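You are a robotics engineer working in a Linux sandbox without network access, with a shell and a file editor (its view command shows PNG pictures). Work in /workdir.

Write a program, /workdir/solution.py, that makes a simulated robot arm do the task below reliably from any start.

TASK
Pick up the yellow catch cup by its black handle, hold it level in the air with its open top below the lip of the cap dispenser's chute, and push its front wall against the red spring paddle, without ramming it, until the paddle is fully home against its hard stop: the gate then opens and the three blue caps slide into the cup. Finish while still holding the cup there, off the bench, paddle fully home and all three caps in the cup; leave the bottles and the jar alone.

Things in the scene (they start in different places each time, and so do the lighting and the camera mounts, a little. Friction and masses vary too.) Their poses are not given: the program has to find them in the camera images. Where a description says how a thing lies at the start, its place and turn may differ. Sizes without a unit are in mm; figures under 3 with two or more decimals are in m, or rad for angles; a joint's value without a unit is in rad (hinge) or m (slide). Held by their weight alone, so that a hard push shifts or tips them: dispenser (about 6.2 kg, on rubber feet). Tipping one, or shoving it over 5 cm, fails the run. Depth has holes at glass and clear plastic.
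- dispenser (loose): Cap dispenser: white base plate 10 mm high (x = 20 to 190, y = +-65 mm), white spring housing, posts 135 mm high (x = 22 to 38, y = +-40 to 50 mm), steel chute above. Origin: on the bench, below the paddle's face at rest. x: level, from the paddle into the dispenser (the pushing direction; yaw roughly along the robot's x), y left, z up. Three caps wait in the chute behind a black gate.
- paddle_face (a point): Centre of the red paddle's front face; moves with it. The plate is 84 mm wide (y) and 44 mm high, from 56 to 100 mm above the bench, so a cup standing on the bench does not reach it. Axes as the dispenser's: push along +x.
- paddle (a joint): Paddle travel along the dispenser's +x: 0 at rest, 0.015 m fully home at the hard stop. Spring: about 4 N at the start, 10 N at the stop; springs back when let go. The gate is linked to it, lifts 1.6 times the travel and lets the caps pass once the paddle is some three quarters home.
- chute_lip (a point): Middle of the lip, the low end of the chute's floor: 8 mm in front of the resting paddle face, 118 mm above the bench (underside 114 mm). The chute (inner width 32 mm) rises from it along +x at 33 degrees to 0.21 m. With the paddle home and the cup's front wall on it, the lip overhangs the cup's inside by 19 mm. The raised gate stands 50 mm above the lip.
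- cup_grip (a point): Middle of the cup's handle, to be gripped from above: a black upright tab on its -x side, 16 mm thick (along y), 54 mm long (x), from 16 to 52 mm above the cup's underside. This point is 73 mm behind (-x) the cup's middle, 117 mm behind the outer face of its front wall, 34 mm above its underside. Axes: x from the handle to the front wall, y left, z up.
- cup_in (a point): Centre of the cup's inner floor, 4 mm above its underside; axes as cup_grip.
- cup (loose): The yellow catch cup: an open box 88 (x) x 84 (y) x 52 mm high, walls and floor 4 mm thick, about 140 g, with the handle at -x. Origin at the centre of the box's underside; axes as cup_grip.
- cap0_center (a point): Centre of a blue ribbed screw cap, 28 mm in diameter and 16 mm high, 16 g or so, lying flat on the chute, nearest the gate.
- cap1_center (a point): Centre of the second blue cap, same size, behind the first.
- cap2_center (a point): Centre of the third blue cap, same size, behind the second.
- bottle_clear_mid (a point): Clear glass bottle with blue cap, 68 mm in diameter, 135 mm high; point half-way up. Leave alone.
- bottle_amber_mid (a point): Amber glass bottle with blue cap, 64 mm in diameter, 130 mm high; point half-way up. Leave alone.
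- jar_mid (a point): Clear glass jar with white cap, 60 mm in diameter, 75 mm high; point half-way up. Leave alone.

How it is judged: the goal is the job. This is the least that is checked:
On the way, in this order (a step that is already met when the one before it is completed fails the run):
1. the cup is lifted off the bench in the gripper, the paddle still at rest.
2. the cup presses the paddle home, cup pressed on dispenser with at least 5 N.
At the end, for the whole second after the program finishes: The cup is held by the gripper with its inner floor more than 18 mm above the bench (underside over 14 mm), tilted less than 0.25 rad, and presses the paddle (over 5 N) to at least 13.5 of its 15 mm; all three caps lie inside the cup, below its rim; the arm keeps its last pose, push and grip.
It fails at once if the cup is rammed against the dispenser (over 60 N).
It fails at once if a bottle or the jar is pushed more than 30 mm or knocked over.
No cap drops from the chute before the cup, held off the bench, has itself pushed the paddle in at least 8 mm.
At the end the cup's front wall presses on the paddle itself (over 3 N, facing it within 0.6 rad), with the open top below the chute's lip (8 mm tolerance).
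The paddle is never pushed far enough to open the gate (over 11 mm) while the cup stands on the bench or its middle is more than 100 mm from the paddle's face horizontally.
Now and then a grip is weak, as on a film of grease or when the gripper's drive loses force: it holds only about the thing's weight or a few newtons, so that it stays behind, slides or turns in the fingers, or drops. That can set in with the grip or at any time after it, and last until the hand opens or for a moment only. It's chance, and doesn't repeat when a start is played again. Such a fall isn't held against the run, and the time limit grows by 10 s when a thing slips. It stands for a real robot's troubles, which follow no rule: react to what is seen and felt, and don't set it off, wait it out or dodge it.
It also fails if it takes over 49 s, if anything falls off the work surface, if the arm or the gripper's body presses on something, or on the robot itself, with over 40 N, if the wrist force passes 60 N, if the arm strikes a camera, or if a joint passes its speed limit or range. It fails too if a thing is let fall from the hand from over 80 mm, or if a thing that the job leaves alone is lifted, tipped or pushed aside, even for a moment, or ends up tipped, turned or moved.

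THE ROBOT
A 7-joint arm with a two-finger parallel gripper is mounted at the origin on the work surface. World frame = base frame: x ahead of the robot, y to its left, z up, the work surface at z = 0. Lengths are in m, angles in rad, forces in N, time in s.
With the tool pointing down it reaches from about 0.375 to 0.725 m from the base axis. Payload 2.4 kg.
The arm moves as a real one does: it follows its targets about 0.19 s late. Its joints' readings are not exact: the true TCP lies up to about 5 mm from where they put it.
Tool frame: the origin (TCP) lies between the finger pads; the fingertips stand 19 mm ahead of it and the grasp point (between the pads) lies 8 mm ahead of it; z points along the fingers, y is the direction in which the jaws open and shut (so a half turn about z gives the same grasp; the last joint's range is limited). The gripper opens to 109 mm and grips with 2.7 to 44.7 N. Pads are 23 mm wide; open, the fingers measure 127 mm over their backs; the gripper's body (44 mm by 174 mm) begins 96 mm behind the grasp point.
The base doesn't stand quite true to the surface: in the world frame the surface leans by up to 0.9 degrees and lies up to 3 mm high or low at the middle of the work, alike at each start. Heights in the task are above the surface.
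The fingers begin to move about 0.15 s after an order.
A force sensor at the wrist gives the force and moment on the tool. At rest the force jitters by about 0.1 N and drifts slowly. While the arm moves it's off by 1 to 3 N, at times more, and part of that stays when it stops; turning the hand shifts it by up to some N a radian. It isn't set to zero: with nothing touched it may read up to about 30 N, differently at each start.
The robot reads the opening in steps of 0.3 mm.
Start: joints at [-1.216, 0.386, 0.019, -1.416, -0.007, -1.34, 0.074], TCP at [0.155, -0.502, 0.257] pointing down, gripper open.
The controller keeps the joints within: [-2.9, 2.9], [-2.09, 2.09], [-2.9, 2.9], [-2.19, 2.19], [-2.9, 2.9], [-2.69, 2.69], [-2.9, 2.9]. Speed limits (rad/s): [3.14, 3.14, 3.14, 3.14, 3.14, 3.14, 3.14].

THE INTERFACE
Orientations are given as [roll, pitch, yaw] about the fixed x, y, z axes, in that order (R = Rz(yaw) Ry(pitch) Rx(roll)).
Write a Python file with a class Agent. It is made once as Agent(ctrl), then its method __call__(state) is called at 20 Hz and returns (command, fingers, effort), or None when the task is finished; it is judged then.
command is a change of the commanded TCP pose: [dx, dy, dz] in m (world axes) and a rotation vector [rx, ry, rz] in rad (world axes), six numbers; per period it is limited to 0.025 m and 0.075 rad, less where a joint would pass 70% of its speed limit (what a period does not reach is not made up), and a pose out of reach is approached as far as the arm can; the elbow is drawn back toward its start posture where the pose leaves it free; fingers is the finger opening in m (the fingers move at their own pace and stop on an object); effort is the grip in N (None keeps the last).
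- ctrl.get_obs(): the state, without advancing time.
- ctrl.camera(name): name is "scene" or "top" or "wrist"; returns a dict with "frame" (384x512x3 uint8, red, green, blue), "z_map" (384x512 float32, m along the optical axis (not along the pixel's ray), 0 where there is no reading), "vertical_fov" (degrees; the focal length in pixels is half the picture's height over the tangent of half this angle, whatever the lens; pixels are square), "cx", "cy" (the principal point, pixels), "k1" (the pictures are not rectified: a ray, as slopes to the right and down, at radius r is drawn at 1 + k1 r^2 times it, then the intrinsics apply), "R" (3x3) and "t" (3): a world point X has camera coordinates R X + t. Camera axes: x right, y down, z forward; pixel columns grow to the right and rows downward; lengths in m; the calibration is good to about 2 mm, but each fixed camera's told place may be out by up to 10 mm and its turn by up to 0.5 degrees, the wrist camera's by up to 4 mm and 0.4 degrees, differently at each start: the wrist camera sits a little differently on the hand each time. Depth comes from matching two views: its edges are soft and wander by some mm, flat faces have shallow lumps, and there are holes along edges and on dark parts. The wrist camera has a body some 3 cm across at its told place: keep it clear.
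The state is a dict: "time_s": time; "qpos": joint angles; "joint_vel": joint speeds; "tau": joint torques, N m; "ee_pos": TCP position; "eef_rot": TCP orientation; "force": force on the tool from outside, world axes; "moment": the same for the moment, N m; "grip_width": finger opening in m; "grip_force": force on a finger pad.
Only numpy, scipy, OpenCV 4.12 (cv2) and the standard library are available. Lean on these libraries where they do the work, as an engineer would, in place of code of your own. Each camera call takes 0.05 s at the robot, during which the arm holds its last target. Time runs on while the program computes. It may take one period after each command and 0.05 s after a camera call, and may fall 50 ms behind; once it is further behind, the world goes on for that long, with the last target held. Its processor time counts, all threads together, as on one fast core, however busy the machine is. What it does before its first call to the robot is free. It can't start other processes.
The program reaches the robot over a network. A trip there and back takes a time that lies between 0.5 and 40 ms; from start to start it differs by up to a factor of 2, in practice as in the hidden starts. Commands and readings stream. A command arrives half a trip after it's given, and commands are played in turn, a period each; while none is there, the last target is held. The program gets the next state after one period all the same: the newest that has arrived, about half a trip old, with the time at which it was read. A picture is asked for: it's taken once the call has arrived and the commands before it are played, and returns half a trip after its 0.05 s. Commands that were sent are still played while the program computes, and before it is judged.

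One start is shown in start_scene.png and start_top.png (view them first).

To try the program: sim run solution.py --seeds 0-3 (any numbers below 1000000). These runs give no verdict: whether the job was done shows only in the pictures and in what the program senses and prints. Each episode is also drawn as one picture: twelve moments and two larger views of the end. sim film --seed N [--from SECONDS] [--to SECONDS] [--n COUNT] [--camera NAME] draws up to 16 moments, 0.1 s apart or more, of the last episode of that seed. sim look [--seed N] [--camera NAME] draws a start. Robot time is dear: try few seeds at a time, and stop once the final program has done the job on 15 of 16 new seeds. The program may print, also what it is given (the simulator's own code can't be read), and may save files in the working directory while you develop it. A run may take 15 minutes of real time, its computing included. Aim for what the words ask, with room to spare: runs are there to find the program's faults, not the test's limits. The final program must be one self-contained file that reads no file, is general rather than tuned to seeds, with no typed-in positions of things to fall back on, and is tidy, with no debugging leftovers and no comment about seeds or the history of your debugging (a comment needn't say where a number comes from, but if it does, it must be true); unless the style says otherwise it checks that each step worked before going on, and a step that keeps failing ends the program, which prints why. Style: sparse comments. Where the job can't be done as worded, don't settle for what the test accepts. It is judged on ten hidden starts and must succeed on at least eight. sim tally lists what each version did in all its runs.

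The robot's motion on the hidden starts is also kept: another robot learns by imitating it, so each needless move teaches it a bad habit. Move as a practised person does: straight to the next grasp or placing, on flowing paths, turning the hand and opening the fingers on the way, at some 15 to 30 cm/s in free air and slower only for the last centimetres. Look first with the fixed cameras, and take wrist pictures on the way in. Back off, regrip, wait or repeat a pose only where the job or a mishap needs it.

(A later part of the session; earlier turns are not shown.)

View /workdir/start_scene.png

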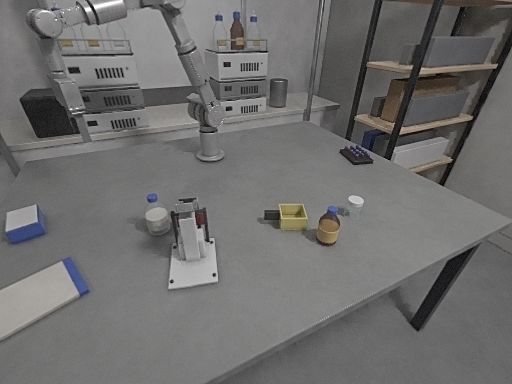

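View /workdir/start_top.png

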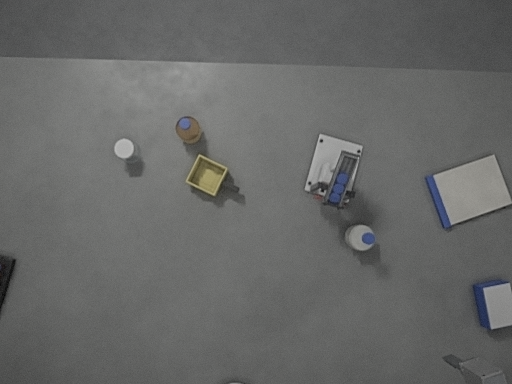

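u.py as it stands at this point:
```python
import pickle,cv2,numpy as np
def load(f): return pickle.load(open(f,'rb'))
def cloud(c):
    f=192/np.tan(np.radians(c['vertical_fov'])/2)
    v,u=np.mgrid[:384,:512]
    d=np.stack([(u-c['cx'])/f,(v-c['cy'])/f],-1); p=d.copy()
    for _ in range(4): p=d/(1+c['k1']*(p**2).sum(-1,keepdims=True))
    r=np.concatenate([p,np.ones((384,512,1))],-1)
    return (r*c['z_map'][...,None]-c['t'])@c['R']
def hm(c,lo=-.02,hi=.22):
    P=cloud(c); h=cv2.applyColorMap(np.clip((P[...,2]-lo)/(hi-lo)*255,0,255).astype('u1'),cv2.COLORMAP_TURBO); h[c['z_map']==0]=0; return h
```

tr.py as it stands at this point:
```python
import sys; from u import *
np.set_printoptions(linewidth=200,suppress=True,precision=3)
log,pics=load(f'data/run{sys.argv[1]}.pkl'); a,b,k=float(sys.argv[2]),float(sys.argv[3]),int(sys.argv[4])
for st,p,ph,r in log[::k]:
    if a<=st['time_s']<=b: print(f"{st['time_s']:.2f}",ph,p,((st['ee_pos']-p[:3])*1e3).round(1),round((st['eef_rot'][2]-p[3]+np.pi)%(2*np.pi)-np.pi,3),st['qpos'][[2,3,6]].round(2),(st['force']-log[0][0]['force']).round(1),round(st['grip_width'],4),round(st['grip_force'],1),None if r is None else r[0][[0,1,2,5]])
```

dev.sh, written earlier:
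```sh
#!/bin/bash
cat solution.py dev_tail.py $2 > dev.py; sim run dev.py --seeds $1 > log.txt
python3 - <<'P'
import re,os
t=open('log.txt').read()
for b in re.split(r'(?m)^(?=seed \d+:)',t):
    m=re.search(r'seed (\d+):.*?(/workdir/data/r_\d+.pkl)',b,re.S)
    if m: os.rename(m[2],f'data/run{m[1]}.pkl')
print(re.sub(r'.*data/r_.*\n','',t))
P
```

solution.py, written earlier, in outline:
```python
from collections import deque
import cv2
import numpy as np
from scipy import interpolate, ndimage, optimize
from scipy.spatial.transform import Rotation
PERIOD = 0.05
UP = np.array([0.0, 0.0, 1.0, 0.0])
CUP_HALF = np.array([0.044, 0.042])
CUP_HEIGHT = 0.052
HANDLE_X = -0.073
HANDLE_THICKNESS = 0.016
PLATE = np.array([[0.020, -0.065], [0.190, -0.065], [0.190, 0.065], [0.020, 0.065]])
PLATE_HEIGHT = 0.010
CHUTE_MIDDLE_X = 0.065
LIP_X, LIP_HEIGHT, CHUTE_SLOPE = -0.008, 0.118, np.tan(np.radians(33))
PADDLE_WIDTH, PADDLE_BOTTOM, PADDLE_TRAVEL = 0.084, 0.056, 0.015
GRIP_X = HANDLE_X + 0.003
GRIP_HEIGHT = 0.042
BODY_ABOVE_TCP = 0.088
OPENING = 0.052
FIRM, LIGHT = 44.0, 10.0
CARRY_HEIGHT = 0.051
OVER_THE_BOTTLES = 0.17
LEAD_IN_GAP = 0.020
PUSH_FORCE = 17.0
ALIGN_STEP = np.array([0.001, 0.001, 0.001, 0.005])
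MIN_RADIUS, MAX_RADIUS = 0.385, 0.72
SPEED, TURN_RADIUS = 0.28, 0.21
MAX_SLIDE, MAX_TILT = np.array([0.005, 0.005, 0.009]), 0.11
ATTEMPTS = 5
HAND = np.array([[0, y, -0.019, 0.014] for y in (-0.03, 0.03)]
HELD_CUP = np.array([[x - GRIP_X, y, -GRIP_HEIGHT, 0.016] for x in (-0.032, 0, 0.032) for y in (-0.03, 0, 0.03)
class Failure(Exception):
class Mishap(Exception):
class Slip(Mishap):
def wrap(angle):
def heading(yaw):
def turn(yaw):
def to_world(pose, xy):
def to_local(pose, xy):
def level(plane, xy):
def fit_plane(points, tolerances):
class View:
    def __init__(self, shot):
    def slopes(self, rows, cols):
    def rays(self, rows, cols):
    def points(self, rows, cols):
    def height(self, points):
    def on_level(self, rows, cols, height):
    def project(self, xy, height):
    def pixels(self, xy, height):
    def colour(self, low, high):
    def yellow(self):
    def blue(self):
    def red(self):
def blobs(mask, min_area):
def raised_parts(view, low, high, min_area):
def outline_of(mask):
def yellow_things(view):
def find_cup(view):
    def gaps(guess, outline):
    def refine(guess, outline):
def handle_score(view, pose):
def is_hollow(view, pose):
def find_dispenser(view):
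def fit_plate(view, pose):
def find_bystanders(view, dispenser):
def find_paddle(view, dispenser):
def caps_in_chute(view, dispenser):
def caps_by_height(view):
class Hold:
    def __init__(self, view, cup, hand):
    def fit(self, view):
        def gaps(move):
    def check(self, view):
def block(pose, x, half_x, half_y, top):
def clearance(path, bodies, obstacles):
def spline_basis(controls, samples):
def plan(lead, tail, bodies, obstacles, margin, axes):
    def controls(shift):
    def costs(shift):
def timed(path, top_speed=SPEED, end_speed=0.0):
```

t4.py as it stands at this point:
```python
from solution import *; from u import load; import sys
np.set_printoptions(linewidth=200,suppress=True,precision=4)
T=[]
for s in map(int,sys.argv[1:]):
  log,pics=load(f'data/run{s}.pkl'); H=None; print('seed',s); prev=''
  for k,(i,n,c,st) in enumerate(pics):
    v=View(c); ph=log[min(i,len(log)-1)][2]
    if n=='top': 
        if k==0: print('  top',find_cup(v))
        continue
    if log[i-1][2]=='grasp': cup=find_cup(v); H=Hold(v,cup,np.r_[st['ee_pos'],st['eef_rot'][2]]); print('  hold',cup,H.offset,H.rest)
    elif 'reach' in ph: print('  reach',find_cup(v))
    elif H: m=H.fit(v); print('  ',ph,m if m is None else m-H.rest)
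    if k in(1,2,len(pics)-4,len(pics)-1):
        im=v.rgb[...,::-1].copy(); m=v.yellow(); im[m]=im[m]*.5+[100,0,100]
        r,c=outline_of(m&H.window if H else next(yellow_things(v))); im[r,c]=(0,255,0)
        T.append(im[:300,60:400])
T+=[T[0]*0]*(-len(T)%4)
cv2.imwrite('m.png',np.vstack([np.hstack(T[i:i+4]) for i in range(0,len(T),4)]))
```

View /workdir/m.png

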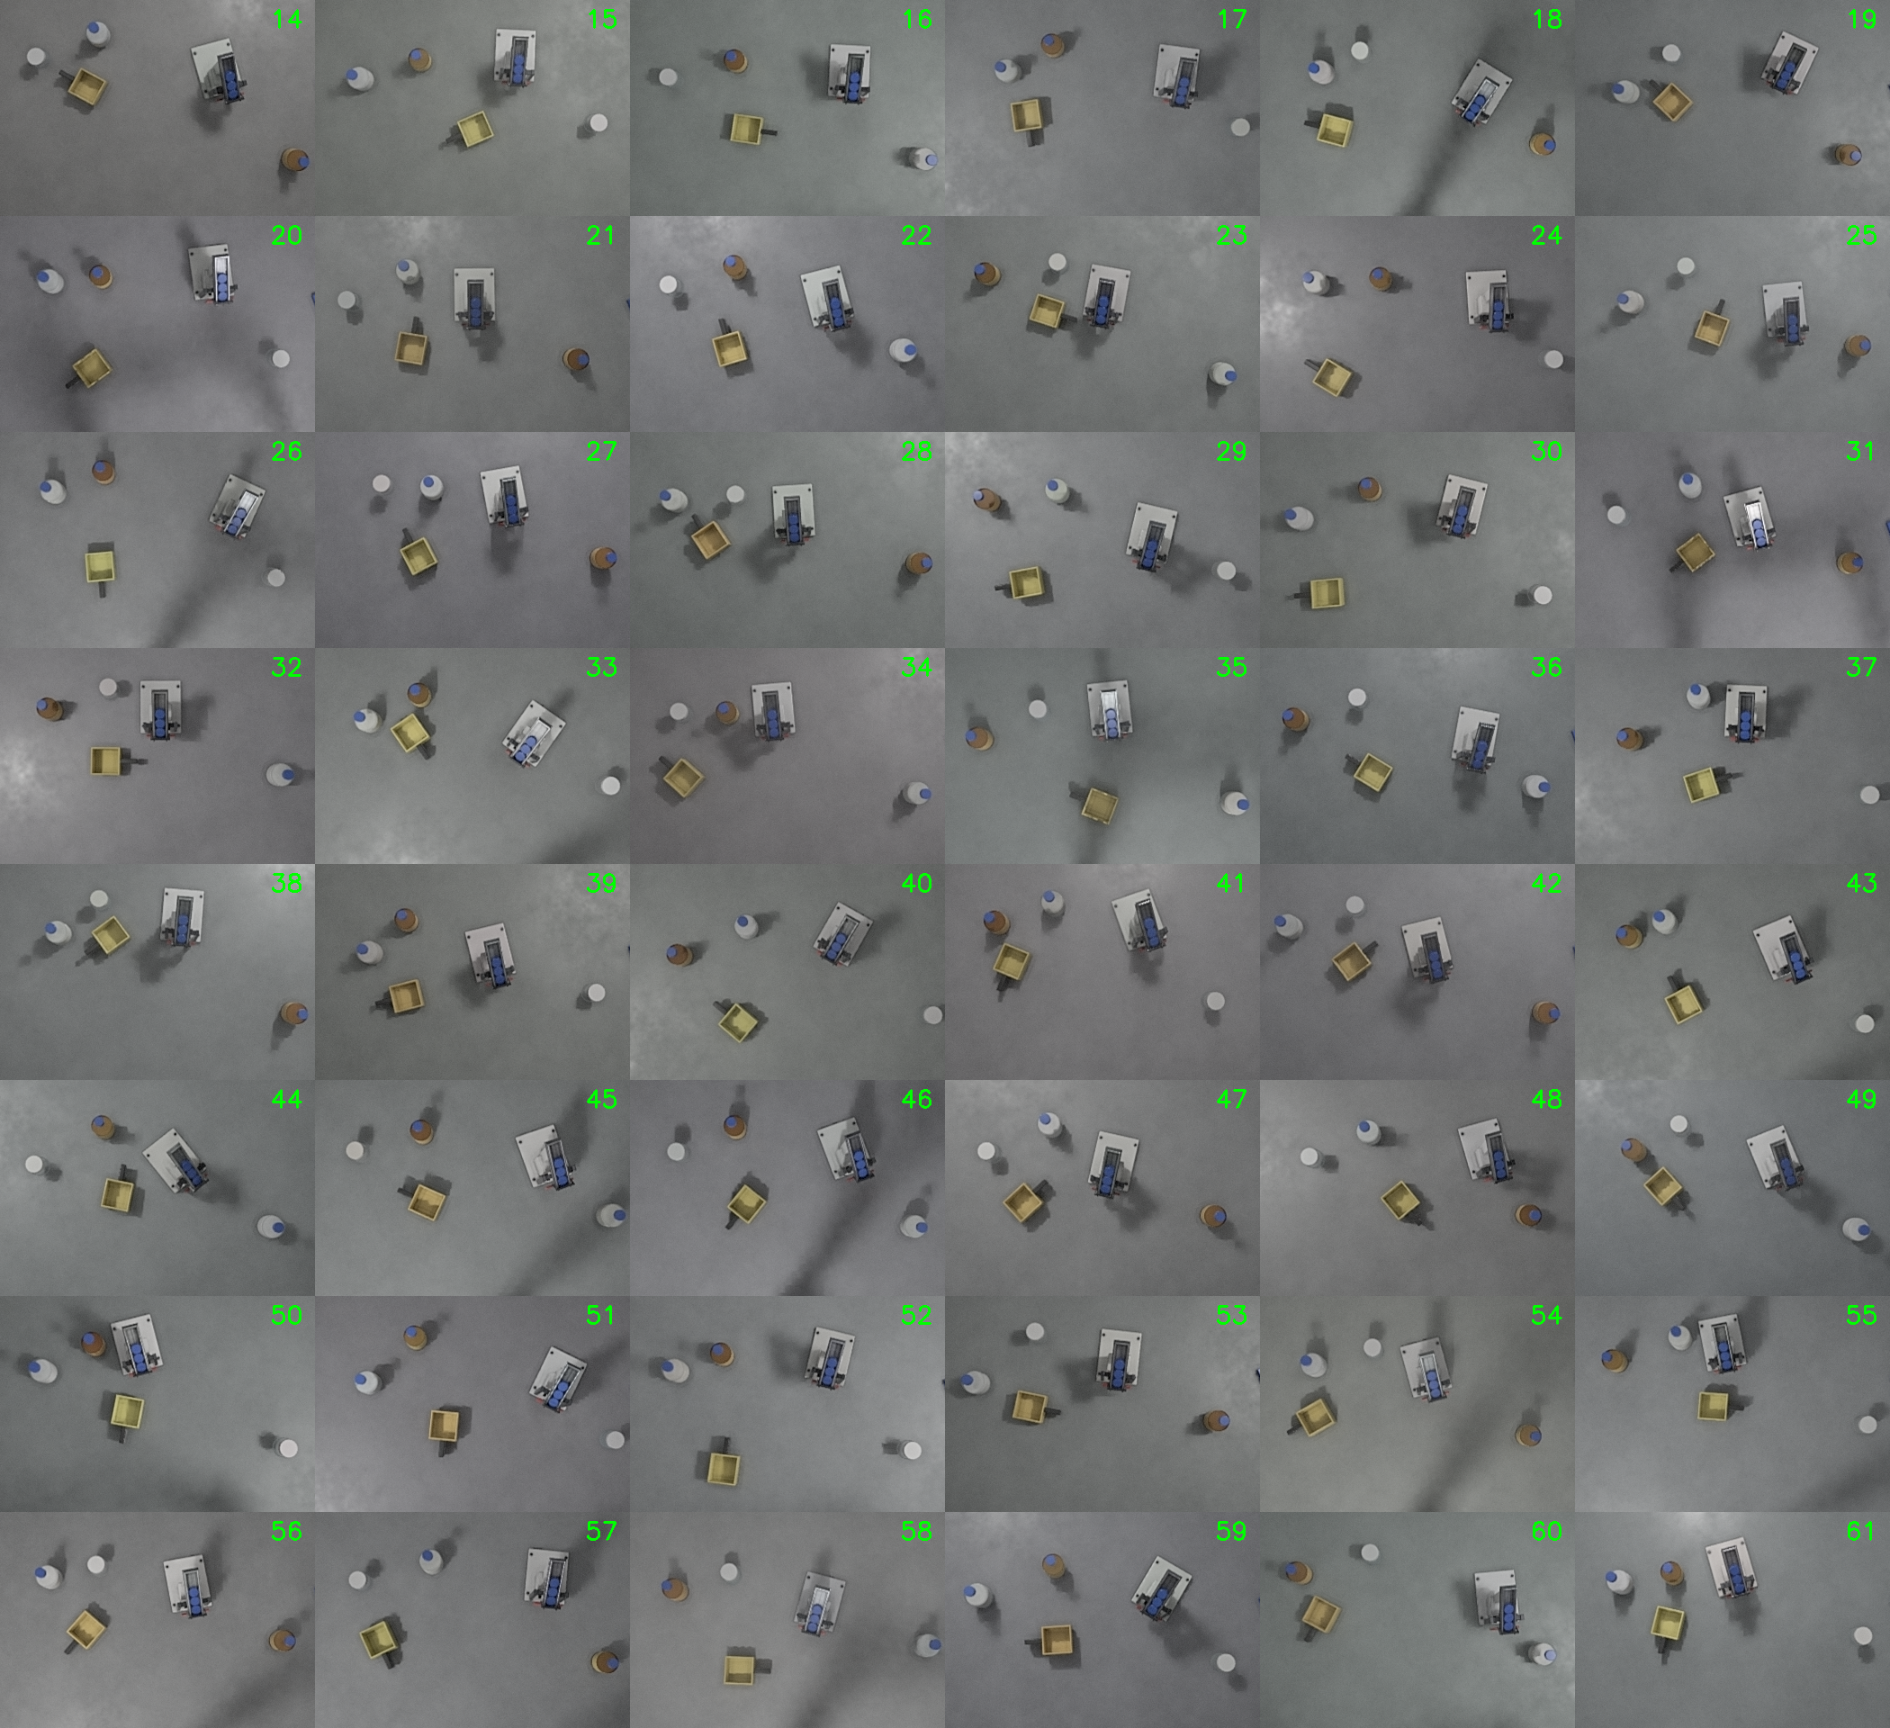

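```bash
cd /workdir; ./dev.sh 22,27,28,23,44,33; cat > ends.py <<'E'
import sys,re,cv2,numpy as np
I=[]
for s,f in re.findall(r'seed (\d+) drawn, picture: (\S+)',open('log.txt').read()):
    im=cv2.imread(f)[675:]; im=np.hstack([im[:330,80:420],im[40:370,700:1100]]); cv2.putText(im,s,(10,320),0,.9,(0,255,0),2); I.append(im)
I+=[I[0]*0]*(-len(I)%2)
cv2.imwrite('m.png',np.vstack([np.hstack(I[i:i+2]) for i in range(0,len(I),2)]))
E
python3 ends.py; cat > st.py <<'E'
import sys; from u import *
for s in sys.argv[1:]:
    log,pics=load(f'data/run{s}.pkl'); q=np.array([l[0]['qpos'] for l in log]); f=np.array([l[0]['force'] for l in log]); ph=[l[2] for l in log]
    free=[i for i,p in enumerate(ph) if p in('reach','carry','grasp')]
    print(s,'q7',q[:,6].min().round(2),q[:,6].max().round(2),'q4',q[:,3].min().round(2),'q3',q[:,2].min().round(2),q[:,2].max().round(2),'F free',np.linalg.norm(f[free]-f[0],axis=1).max().round(1),'pics',len(pics),{p:round(ph.count(p)/20,2) for p in dict.fromkeys(ph)})
E
python3 st.py 22 27 28 23 44 33
```

View /workdir/m.png

```text
seed 22: ran (14.71 s)
  peaks (forces smoothed over 0.04 s; joint_speed as a share of its limit): {'wrist_N': 19.35, 'joint_speed': 0.26}
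  printed:
    paddle [0.0061 0.0022 0.0389]
    13.3 s: paddle home at 18 N, chute empty, caps seen in the cup
    moves [(0.2, 0.003), (1.5, 0.02), (0.6, 0.012), (0.9, 0.018), (0.3, 0.008), (0.8, 0.003), (0.7, 0.001), (1.8, 0.012), (1.5, 0.007), (1.5, 0.001), (1.4, 0.01)]
    hold [-0.0683 -0.0003  0.0427  0.0033] travel 0.012917789408787196
seed 27: ran (12.96 s)
  peaks (forces smoothed over 0.04 s; joint_speed as a share of its limit): {'wrist_N': 17.76, 'joint_speed': 0.45}
  printed:
    paddle [ 0.0059 -0.0036 -0.0025]
    11.6 s: paddle home at 17 N, chute empty, caps seen in the cup
    moves [(0.5, 0.002), (2.4, 0.017), (3.0, 0.019), (3.3, 0.022), (3.4, 0.024), (4.3, 0.032), (3.8, 0.026), (5.1, 0.048), (5.3, 0.048), (5.3, 0.044), (5.2, 0.042)]
    hold [-0.069   0.0012  0.0434  0.0033] travel 0.014064881782985527
seed 28: ran (13.17 s)
  peaks (forces smoothed over 0.04 s; joint_speed as a share of its limit): {'wrist_N': 17.15, 'joint_speed': 0.46}
  printed:
    paddle [ 0.0061  0.0084 -0.0117]
    11.8 s: paddle home at 17 N, chute empty, caps seen in the cup
    moves [(0.2, 0.007), (0.4, 0.002), (1.2, 0.013), (1.8, 0.025), (2.1, 0.031), (2.6, 0.035), (2.2, 0.036), (1.9, 0.031), (1.5, 0.02), (1.7, 0.025), (1.7, 0.024)]
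    hold [-0.0693 -0.0025  0.0431  0.0062] travel 0.014006934010199085
seed 23: ran (11.74 s)
  peaks (forces smoothed over 0.04 s; joint_speed as a share of its limit): {'wrist_N': 17.57, 'joint_speed': 0.33}
  printed:
    paddle [ 0.0055  0.0046 -0.0209]
    10.4 s: paddle home at 17 N, chute empty, caps seen in the cup
    moves [(0.5, 0.007), (2.7, 0.028), (3.1, 0.032), (3.3, 0.025), (3.0, 0.028), (3.0, 0.026), (4.7, 0.051), (4.3, 0.045), (4.4, 0.044)]
    hold [-0.0743 -0.0005  0.042   0.0067] travel 0.012368466686296872
seed 44: ran (22.17 s)
  peaks (forces smoothed over 0.04 s; joint_speed as a share of its limit): {'wrist_N': 19.0, 'joint_speed': 0.57}
  printed:
    paddle [0.0088 0.0047 0.088 ]
    12.1 s: the cup was stopped 9 mm past the paddle's rest
    paddle [ 0.0011 -0.0033  0.0039]
    15.9 s: the cup was stopped 7 mm past the paddle's rest
    paddle None
    paddle [ 0.0006  0.0022 -0.0084]
    19.6 s: the cup was stopped 7 mm past the paddle's rest
    stopped: three pushes did not empty the chute
    moves [(1.6, 0.035), (2.6, 0.045), (2.0, 0.037), (2.3, 0.037), (3.2, 0.047), (3.9, 0.057), (3.9, 0.052), (4.8, 0.07), (4.7, 0.06), (3.8, 0.049), (4.4, 0.052), (4.2, 0.052), (4.3, 0.051), (4.7, 0.062), (4.7, 0.058), (4.1, 0.051), (3.6, 0.045), (4.0, 0.052), (4.2, 0.051), (4.4, 0.057), (4.8, 0.062), (4.3, 0.048)]
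    hold [-0.0693 -0.0034  0.0425  0.0093] travel -0.01656221206353632
seed 33: ran (11.56 s)
  peaks (forces smoothed over 0.04 s; joint_speed as a share of its limit): {'wrist_N': 18.82, 'joint_speed': 0.18}
  printed:
    paddle [ 0.0088 -0.0019  0.0014]
    10.2 s: paddle home at 18 N, chute empty, caps seen in the cup
    moves [(1.5, 0.03), (3.4, 0.043), (4.7, 0.055), (5.1, 0.064), (5.5, 0.066), (6.0, 0.074), (7.1, 0.077), (6.7, 0.067), (6.8, 0.068), (6.4, 0.064)]
    hold [-0.0719 -0.0001  0.0422 -0.0015] travel 0.012538395995918198
seed 22 drawn, picture: /workdir/pics/film_25_22.png
seed 23 drawn, picture: /workdir/pics/film_25_23.png
seed 27 drawn, picture: /workdir/pics/film_25_27.png
seed 28 drawn, picture: /workdir/pics/film_25_28.png
seed 33 drawn, picture: /workdir/pics/film_25_33.png
seed 44 drawn, picture: /workdir/pics/film_25_44.png
6 run

22 q7 -2.74 0.08 q4 -1.91 q3 -0.38 0.55 F free 5.2 pics 15 {'reach': 5.7, 'grasp': 0.45, 'carry': 3.65, 'dispense/press': 2.3, 'dispense/collect': 0.4, '': 0.05}
27 q7 -0.32 2.89 q4 -1.93 q3 -0.25 0.23 F free 5.3 pics 15 {'reach': 4.25, 'grasp': 0.45, 'carry': 3.3, 'dispense/press': 2.35, 'dispense/collect': 0.4, '': 0.05}
28 q7 -0.02 2.89 q4 -2.01 q3 -0.25 0.24 F free 3.9 pics 15 {'reach': 4.65, 'grasp': 0.45, 'carry': 3.25, 'dispense/press': 2.2, 'dispense/collect': 0.4, '': 0.05}
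23 q7 -0.9 0.22 q4 -2.01 q3 -0.22 0.46 F free 3.7 pics 13 {'reach': 4.6, 'grasp': 0.45, 'carry': 2.3, 'dispense/press': 2.0, 'dispense/collect': 0.4, '': 0.05}
44 q7 -2.53 0.08 q4 -1.82 q3 -0.29 0.54 F free 4.0 pics 25 {'reach': 5.35, 'grasp': 0.45, 'carry': 3.1, 'dispense/press': 6.9, 'dispense/move_straight': 2.75, 'dispense/wait': 0.75, '': 0.05}
33 q7 -0.16 0.48 q4 -1.95 q3 -0.18 0.42 F free 3.4 pics 14 {'reach': 4.3, 'grasp': 0.45, 'carry': 2.2, 'dispense/press': 2.15, 'dispense/collect': 0.4, '': 0.05}
```

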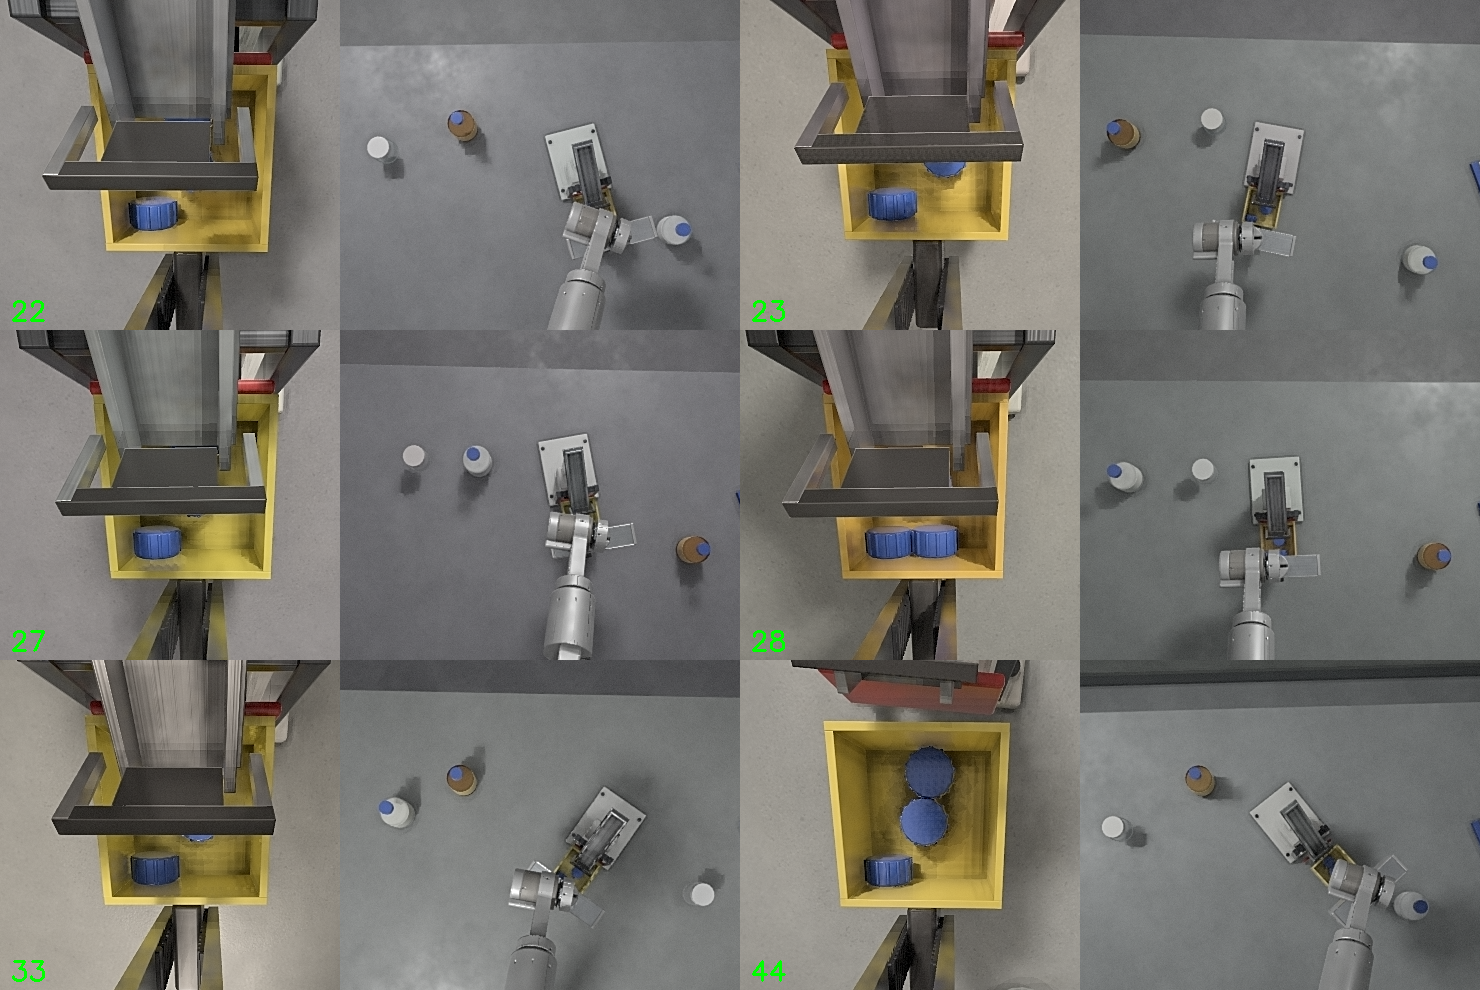

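```bash
cd /workdir; python3 tr.py 44 8 13.5 3 | cut -c1-170; python3 - <<'E'
from solution import *; from u import load
T=[]
log,pics=load('data/run44.pkl'); d=find_dispenser(View(pics[0][2])); print(d)
for k,(i,n,c,st) in enumerate(pics):
    v=View(c); p=find_paddle(v,d+[.005,0,0.04]) if n=='wrist' else None
    if p is not None:
        print(k,st['time_s'],p,st['eef_rot'],v.bench); im=v.rgb[...,::-1].copy(); im[v.red()]=(0,0,255)
        im=cv2.resize(im,None,fx=3,fy=3,interpolation=0); cv2.polylines(im,[(v.project(to_world(p,[[0,-.042],[0,.042]]),.056)*3+1).astype('i4')],False,(0,255,0)); T.append(im[:300,300:1100])
log,pics=load('data/run33.pkl'); U=[]
for k in (2,6,len(pics)-1):
    v=View(pics[k][2]); im=v.rgb[...,::-1].copy(); r,c=outline_of(v.yellow()&(np.arange(384)<222)[:,None]); im[r,c]=(0,0,255); U.append(cv2.resize(im[20:240,120:320],None,fx=4,fy=4,interpolation=0))
T=(T+[T[0]*0]*3)[:3]
cv2.imwrite('m.png',np.vstack([np.hstack(T),np.hstack(U)]))
E
```

View /workdir/m.png

```text
8.11 carry [ 0.44  -0.157  0.101  1.326] [ 7.2 35.8  3.5] 0.268 [-0.16 -1.82 -1.87] [-1.1 -0.3 -2.1] 0.0158 43.6 [-0.    -0.007 -0.    -0.056]
8.26 carry [ 0.441 -0.178  0.101  1.158] [ 1.  34.3  3.4] 0.276 [-0.19 -1.81 -1.78] [-0.9 -1.  -1.3] 0.0158 43.6 [ 0.001 -0.006 -0.    -0.055]
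8.41 carry [ 0.444 -0.194  0.101  1.006] [-3.2 30.3  3.4] 0.26 [-0.22 -1.79 -1.67] [-0.3 -0.5 -1.6] 0.0158 43.6 [ 0.001 -0.005 -0.    -0.048]
8.56 carry [ 0.448 -0.207  0.101  0.876] [-6.  25.   3.4] 0.23 [-0.25 -1.76 -1.57] [-1.6  0.3 -2.2] 0.0158 43.6 [ 0.002 -0.004 -0.    -0.041]
8.71 carry [ 0.454 -0.217  0.101  0.769] [-8.2 19.4  3.4] 0.195 [-0.27 -1.73 -1.47] [ 0.  -0.7 -1.7] 0.0158 43.6 [ 0.002 -0.003 -0.    -0.033]
8.92 carry [ 0.462 -0.221  0.101  0.687] [-9.5  8.4  3.3] 0.123 [-0.29 -1.69 -1.35] [-0.6 -0.6 -1.3] 0.0158 43.6 [ 0.003 -0.001 -0.    -0.024]
9.07 carry [ 0.474 -0.216  0.101  0.657] [-16.8  -2.3   3.4] 0.079 [-0.29 -1.67 -1.28] [-0.8 -0.7 -1.5] 0.0158 43.6 [ 0.004  0.002 -0.    -0.004]
9.22 carry [ 0.481 -0.211  0.101  0.656] [-15.7  -9.6   3.6] 0.019 [-0.29 -1.64 -1.22] [-0.6 -1.3  0.8] 0.0158 43.6 [ 0.002  0.002 -0.    -0.   ]
9.37 dispense/press [ 0.485 -0.208  0.101  0.656] [-10.5  -8.6   3.2] 0.001 [-0.28 -1.62 -1.18] [ 0.3 -0.7 -1.3] 0.0158 43.6 [0.001 0.001 0.    0.   ]
9.58 dispense/press [ 0.492 -0.207  0.099  0.671] [-8.3 -1.8  3.5] -0.009 [-0.26 -1.61 -1.15] [-0.5 -0.5 -0.8] 0.0158 43.6 [0.002 0.    0.    0.005]
9.73 dispense/press [ 0.498 -0.206  0.099  0.686] [-9.2 -1.6  2. ] -0.016 [-0.24 -1.6  -1.15] [-1.2 -0.7 -1.4] 0.0158 43.6 [0.001 0.001 0.    0.005]
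9.88 dispense/press [ 0.502 -0.203  0.099  0.701] [-7.1 -5.2  1.4] -0.02 [-0.23 -1.59 -1.14] [-0.5 -0.7 -1.9] 0.0158 43.6 [0.001 0.001 0.    0.005]
10.09 dispense/press [ 0.506 -0.199  0.099  0.716] [-5.8 -6.4  1.2] -0.02 [-0.21 -1.58 -1.14] [-0.5 -0.3 -0.9] 0.0158 43.6 [0.001 0.001 0.    0.005]
10.24 dispense/press [ 0.509 -0.196  0.099  0.731] [-6.3 -7.2  1.2] -0.022 [-0.19 -1.58 -1.14] [-0.9 -0.5 -1.1] 0.0158 43.6 [0.001 0.001 0.    0.005]
10.46 dispense/press [ 0.512 -0.193  0.099  0.744] [ -7.1 -11.2   1.3] -0.025 [-0.18 -1.57 -1.13] [-3.9 -3.7 -1.1] 0.0158 43.7 [0.001 0.001 0.    0.003]
10.61 dispense/press [ 0.514 -0.189  0.099  0.744] [ -6.7 -13.5   1.6] -0.019 [-0.17 -1.57 -1.13] [-4.2 -5.1 -0.9] 0.0158 43.8 [0.    0.001 0.    0.   ]
10.76 dispense/press [ 0.515 -0.186  0.099  0.744] [ -6.5 -14.6   1.3] -0.016 [-0.16 -1.57 -1.12] [-4.5 -6.1 -0.7] 0.0158 43.8 [0.    0.001 0.    0.   ]
10.97 dispense/press [ 0.516 -0.184  0.099  0.744] [ -6.4 -14.6   0.7] -0.017 [-0.15 -1.57 -1.1 ] [-5.6 -6.8  0.1] 0.0158 43.8 [0.    0.001 0.    0.   ]
11.12 dispense/press [ 0.518 -0.181  0.099  0.744] [ -6.9 -15.3   0.3] -0.018 [-0.15 -1.57 -1.1 ] [-6.4 -7.3 -0.2] 0.0158 43.9 [0.    0.001 0.    0.   ]
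11.27 dispense/press [ 0.519 -0.18   0.099  0.744] [ -7.3 -15.3  -0.1] -0.02 [-0.14 -1.57 -1.09] [-6.6 -8.1  0. ] 0.0158 43.9 [0.    0.001 0.    0.   ]
11.48 dispense/press [ 0.521 -0.178  0.099  0.744] [ -8.1 -14.3  -0.5] -0.02 [-0.13 -1.57 -1.08] [-6.9 -8.3 -0.6] 0.0158 43.9 [0.001 0.    0.    0.   ]
11.63 dispense/press [ 0.522 -0.177  0.099  0.744] [ -9.5 -14.2  -0.9] -0.021 [-0.12 -1.57 -1.07] [-6.8 -8.9 -2.7] 0.0158 44.0 [0.001 0.    0.    0.   ]
11.84 dispense/press [ 0.524 -0.177  0.099  0.744] [-10.6 -14.4  -0.8] -0.022 [-0.12 -1.57 -1.06] [-9.  -9.6 -1.3] 0.0158 44.0 [0. 0. 0. 0.]
11.99 dispense/press [ 0.525 -0.176  0.099  0.744] [-11.7 -14.8  -0.6] -0.023 [-0.11 -1.57 -1.06] [-10.7  -9.9  -1. ] 0.0158 44.0 [0. 0. 0. 0.]
12.14 dispense/move_straight [ 0.525 -0.177  0.099  0.744] [-11.5 -14.2  -0.4] -0.022 [-0.11 -1.56 -1.05] [-11.8 -10.4  -0.7] 0.0158 43.9 [0.001 0.002 0.    0.003]
12.29 dispense/move_straight [ 0.518 -0.184  0.099  0.744] [-4.7 -7.3 -0.4] -0.022 [-0.1  -1.56 -1.05] [-13.5 -10.9  -0. ] 0.0158 43.9 [-0.003 -0.002  0.     0.003]
12.44 dispense/move_straight [ 0.51  -0.192  0.099  0.744] [ 3.7  1.  -0.4] -0.019 [-0.1  -1.57 -1.05] [-13.  -10.4  -0.7] 0.0158 44.0 [-0.003 -0.003  0.     0.002]
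12.59 dispense/move_straight [ 0.502 -0.201  0.099  0.744] [10.9  7.8 -0.4] -0.007 [-0.09 -1.58 -1.07] [-6.3 -7.7 -2.4] 0.0158 43.9 [-0.003 -0.003  0.     0.   ]
12.74 dispense/move_straight [ 0.493 -0.209  0.099  0.744] [13.1 11.  -0.2] 0.004 [-0.08 -1.59 -1.09] [-4.9 -5.2 -1. ] 0.0158 43.7 [-0.003 -0.003  0.     0.   ]
12.89 dispense/move_straight [ 0.488 -0.215  0.099  0.744] [13.4 12.1 -0.2] 0.018 [-0.08 -1.61 -1.12] [-1.5 -1.7 -1.7] 0.0158 43.6 [-0.002 -0.002  0.    -0.002]
13.04 dispense/move_straight [ 0.486 -0.217  0.099  0.744] [11.9 15.2  0.2] 0.027 [-0.07 -1.62 -1.14] [ 0.5  0.2 -1.4] 0.0158 43.6 [-0.    -0.     0.    -0.005]
13.19 dispense/wait [ 0.486 -0.217  0.099  0.744] [ 7.  10.3  0.9] 0.023 [-0.07 -1.63 -1.14] [-0.7 -1.  -1.5] 0.0158 43.6 [ 0.     0.     0.    -0.003]
13.34 dispense/press [ 0.487 -0.216  0.099  0.744] [3.2 5.5 1.1] 0.007 [-0.07 -1.63 -1.13] [-0.2 -0.9 -1.8] 0.0158 43.6 [0.001 0.001 0.    0.   ]
[ 0.59243815 -0.12460958  0.6462896 ]
6 9.4167 [ 0.58959925 -0.11896556  0.73134591] [-3.14118590e+00 -2.14179189e-03  6.56227064e-01] [-0.00899229  0.00386138  0.01106028]
12 13.3917 [ 0.59266988 -0.12060085  0.73826695] [-3.14114352e+00 -1.60392219e-03  7.46426321e-01] [-0.00853164  0.0028351   0.01073522]
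19 17.3333 [ 0.59164516 -0.11853917  0.73068072] [ 3.14102184e+00 -8.52857300e-04  7.41824890e-01] [-0.00860142  0.00253009  0.01070003]
```

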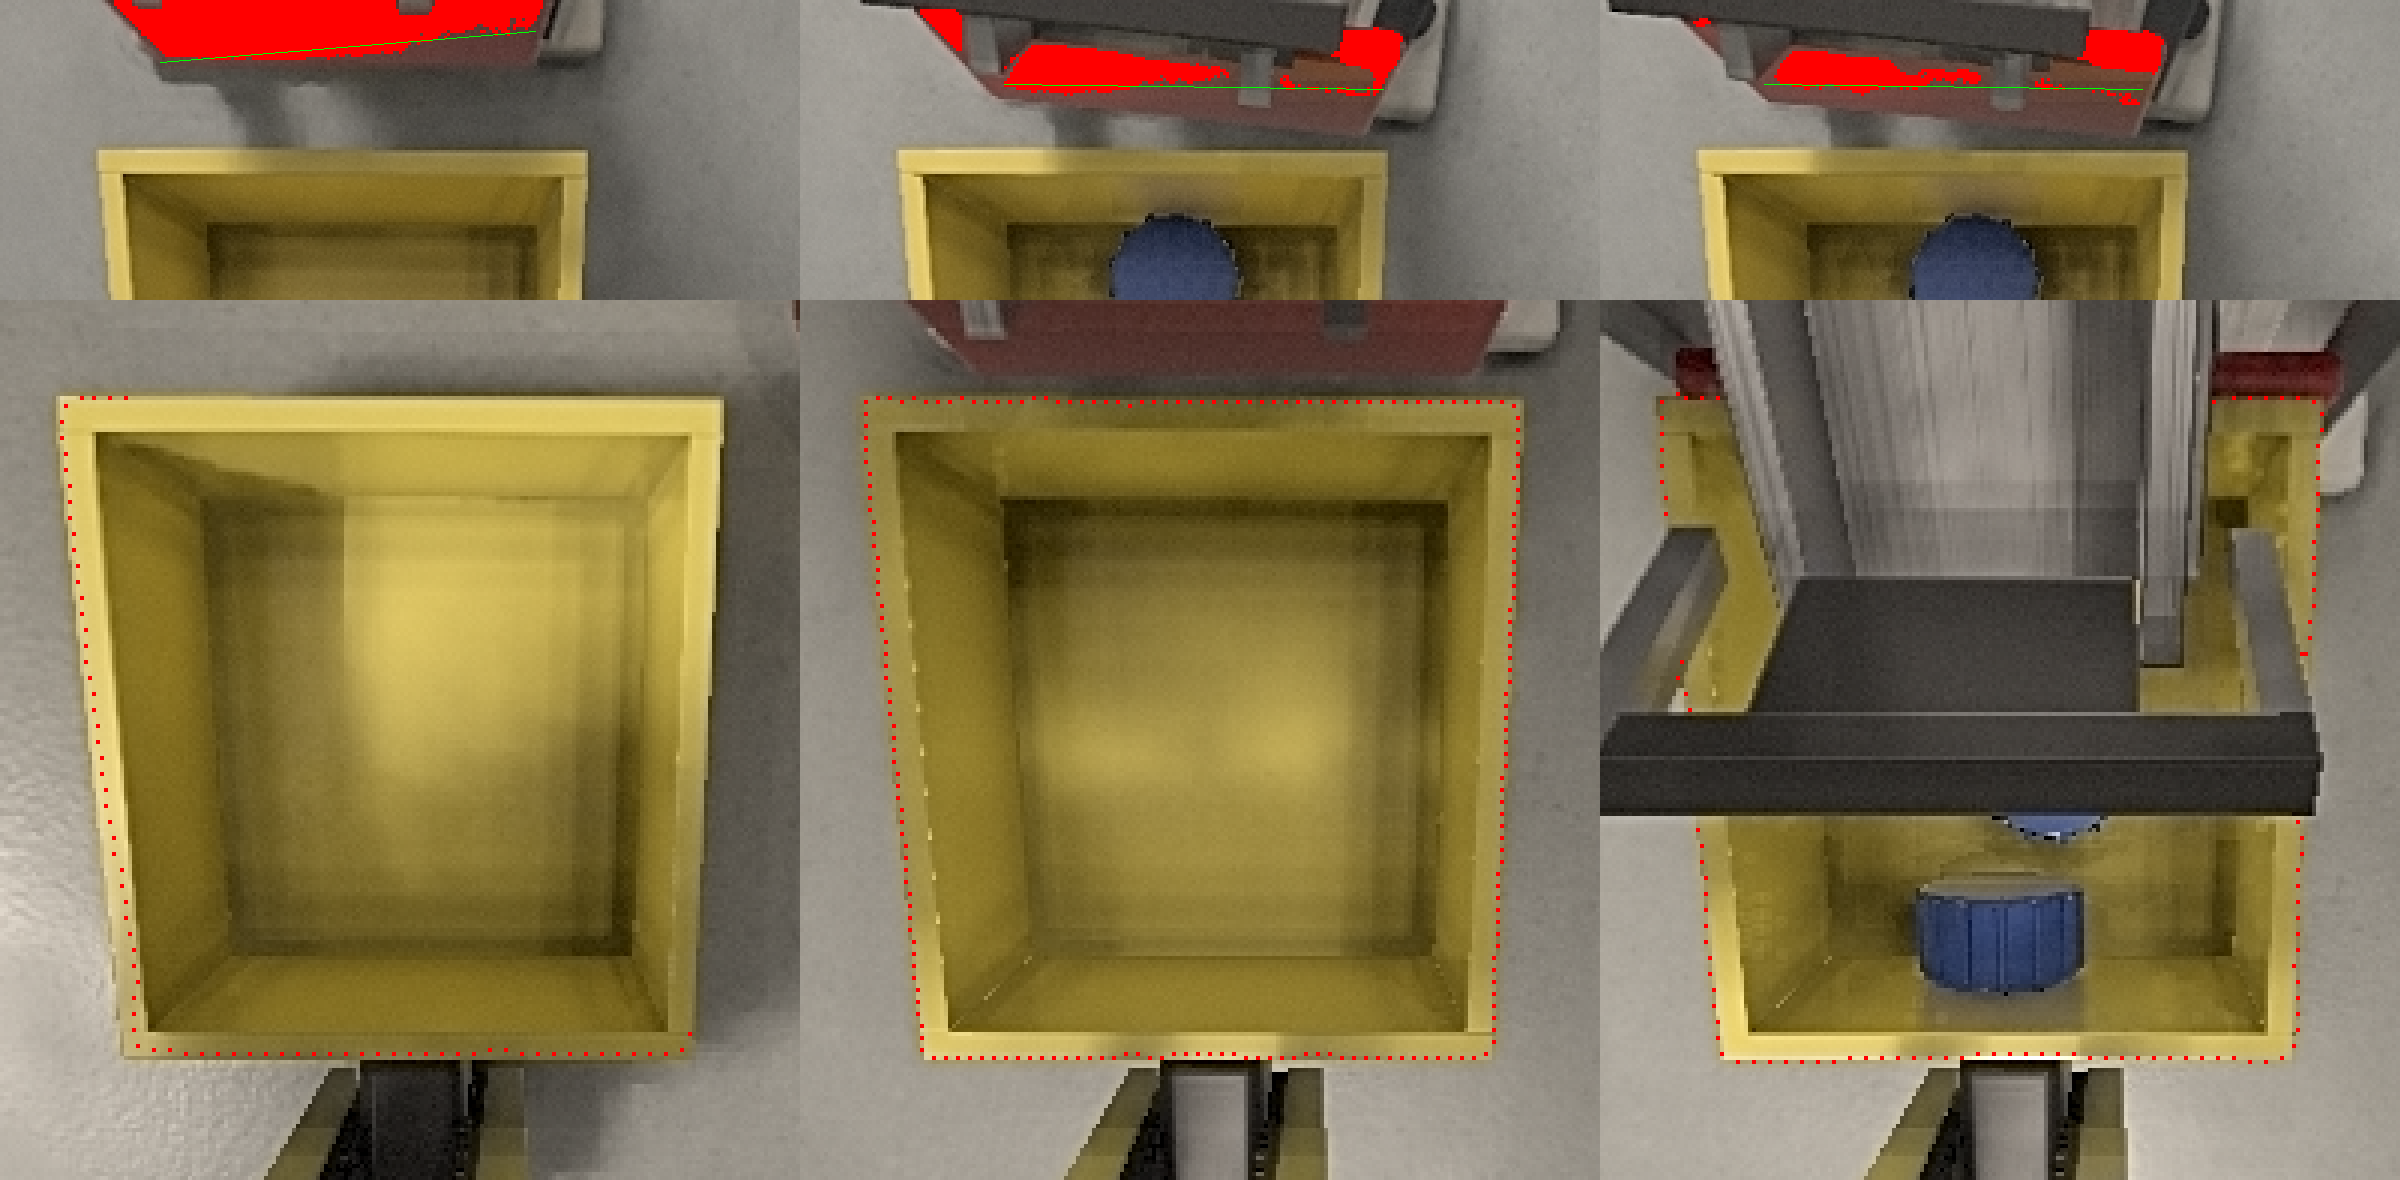

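```bash
cd /workdir; cat > t5.py <<'E'
from solution import *; import solution as S; from u import load
np.set_printoptions(linewidth=200,suppress=True,precision=4)
seeds=[0,1,2,3,22,27,28,23,44,33]; R={s:load(f'data/run{s}.pkl') for s in seeds}
for fac in (.5,.42,.35,.3,.25):
    def yellow(self):
        chroma = cv2.multiply(self.hsv[..., 1], self.hsv[..., 2], scale=1 / 255); strong = self.colour((14, 80, 35), (40, 255, 255))
        return self.colour((14, 35, 25), (40, 255, 255)) & (chroma > fac * np.median(chroma[strong]))
    View.yellow=yellow; out=[];rest=[];top=[]
    for s in seeds:
        log,pics=R[s]; H=None; M=[]
        for i,n,c,st in pics:
            if n=='top': continue
            v=View(c)
            if log[i-1][2]=='grasp': cup=find_cup(v); H=Hold(v,cup,np.r_[st['ee_pos'],st['eef_rot'][2]]); rest.append(H.rest[2]*1e3)
            elif H and 'reach' not in log[min(i,len(log)-1)][2]: m=H.fit(v); M.append(np.full(5,9) if m is None else m-H.rest)
            elif find_cup(v) is None: print('miss',s)
        out.append(np.abs(M).max(0))
    print(fac,(np.array(out)[:,2]*1e3).round(1),np.max(out,0),'rest',np.round(rest,1),[find_cup(View(load(f'data/start{s}.pkl')['top'])) is not None for s in range(14)].count(False))
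T=[]
for s in seeds:
    log,pics=R[s]
    k=[k for k,p in enumerate(pics) if 'press' in log[min(p[0],len(log)-1)][2]][0]; v=View(pics[k][2]); im=v.rgb[:60,110:330,::-1].copy(); a=im.copy(); b=im.copy()
    a[(v.colour((0,45,30),(10,255,255))|v.colour((165,45,30),(180,255,255)))[:60,110:330]]=(0,0,255)
    b[(v.colour((0,30,30),(10,255,255))|v.colour((165,30,30),(180,255,255)))[:60,110:330]]=(0,0,255)
    T.append(cv2.resize(np.hstack([im,a,b]),None,fx=2.5,fy=2.5,interpolation=0))
cv2.imwrite('m.png',np.vstack(T))
E
python3 t5.py
```

View /workdir/m.png

```text
0.5 [3.4 4.5 1.1 2.3 1.8 5.3 2.6 4.7 4.8 7.1] [0.0009 0.0007 0.0071 0.0768 0.0231] rest [-2.7 -4.2 -3.5  0.9  0.4  1.  -2.8 -0.5 -2.3 -2.7 -5. ] 0
0.42 [2.7 3.5 1.7 2.3 1.6 4.4 2.1 4.  4.8 7.1] [0.001  0.0006 0.0071 0.0802 0.0212] rest [-1.6 -3.1 -2.3  2.4  1.2  1.6 -1.8  0.5 -1.4 -2.1 -4.1] 0
0.35 [2.5 2.6 0.8 1.6 1.7 4.1 1.7 3.8 4.2 5.9] [0.001  0.0006 0.0059 0.0776 0.0215] rest [-1.1 -1.7 -1.3  2.6  2.   1.7 -1.   1.2 -0.9 -1.2 -3.3] 0
0.3 [2.8 2.3 1.  1.8 1.7 3.8 1.6 3.3 4.7 5.4] [0.0011 0.0006 0.0054 0.0677 0.024 ] rest [-1.1 -1.3 -0.7  2.8  2.1  2.1 -0.3  2.   0.1 -0.8 -2.7] 0
0.25 [2.9 2.6 1.7 1.8 1.6 4.8 1.9 3.1 4.7 5. ] [0.0012 0.0006 0.005  0.0717 0.0246] rest [-0.9 -1.2 -0.7  3.9  2.7  3.  -0.5  2.2  0.8 -0.5 -2.4] 0
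```

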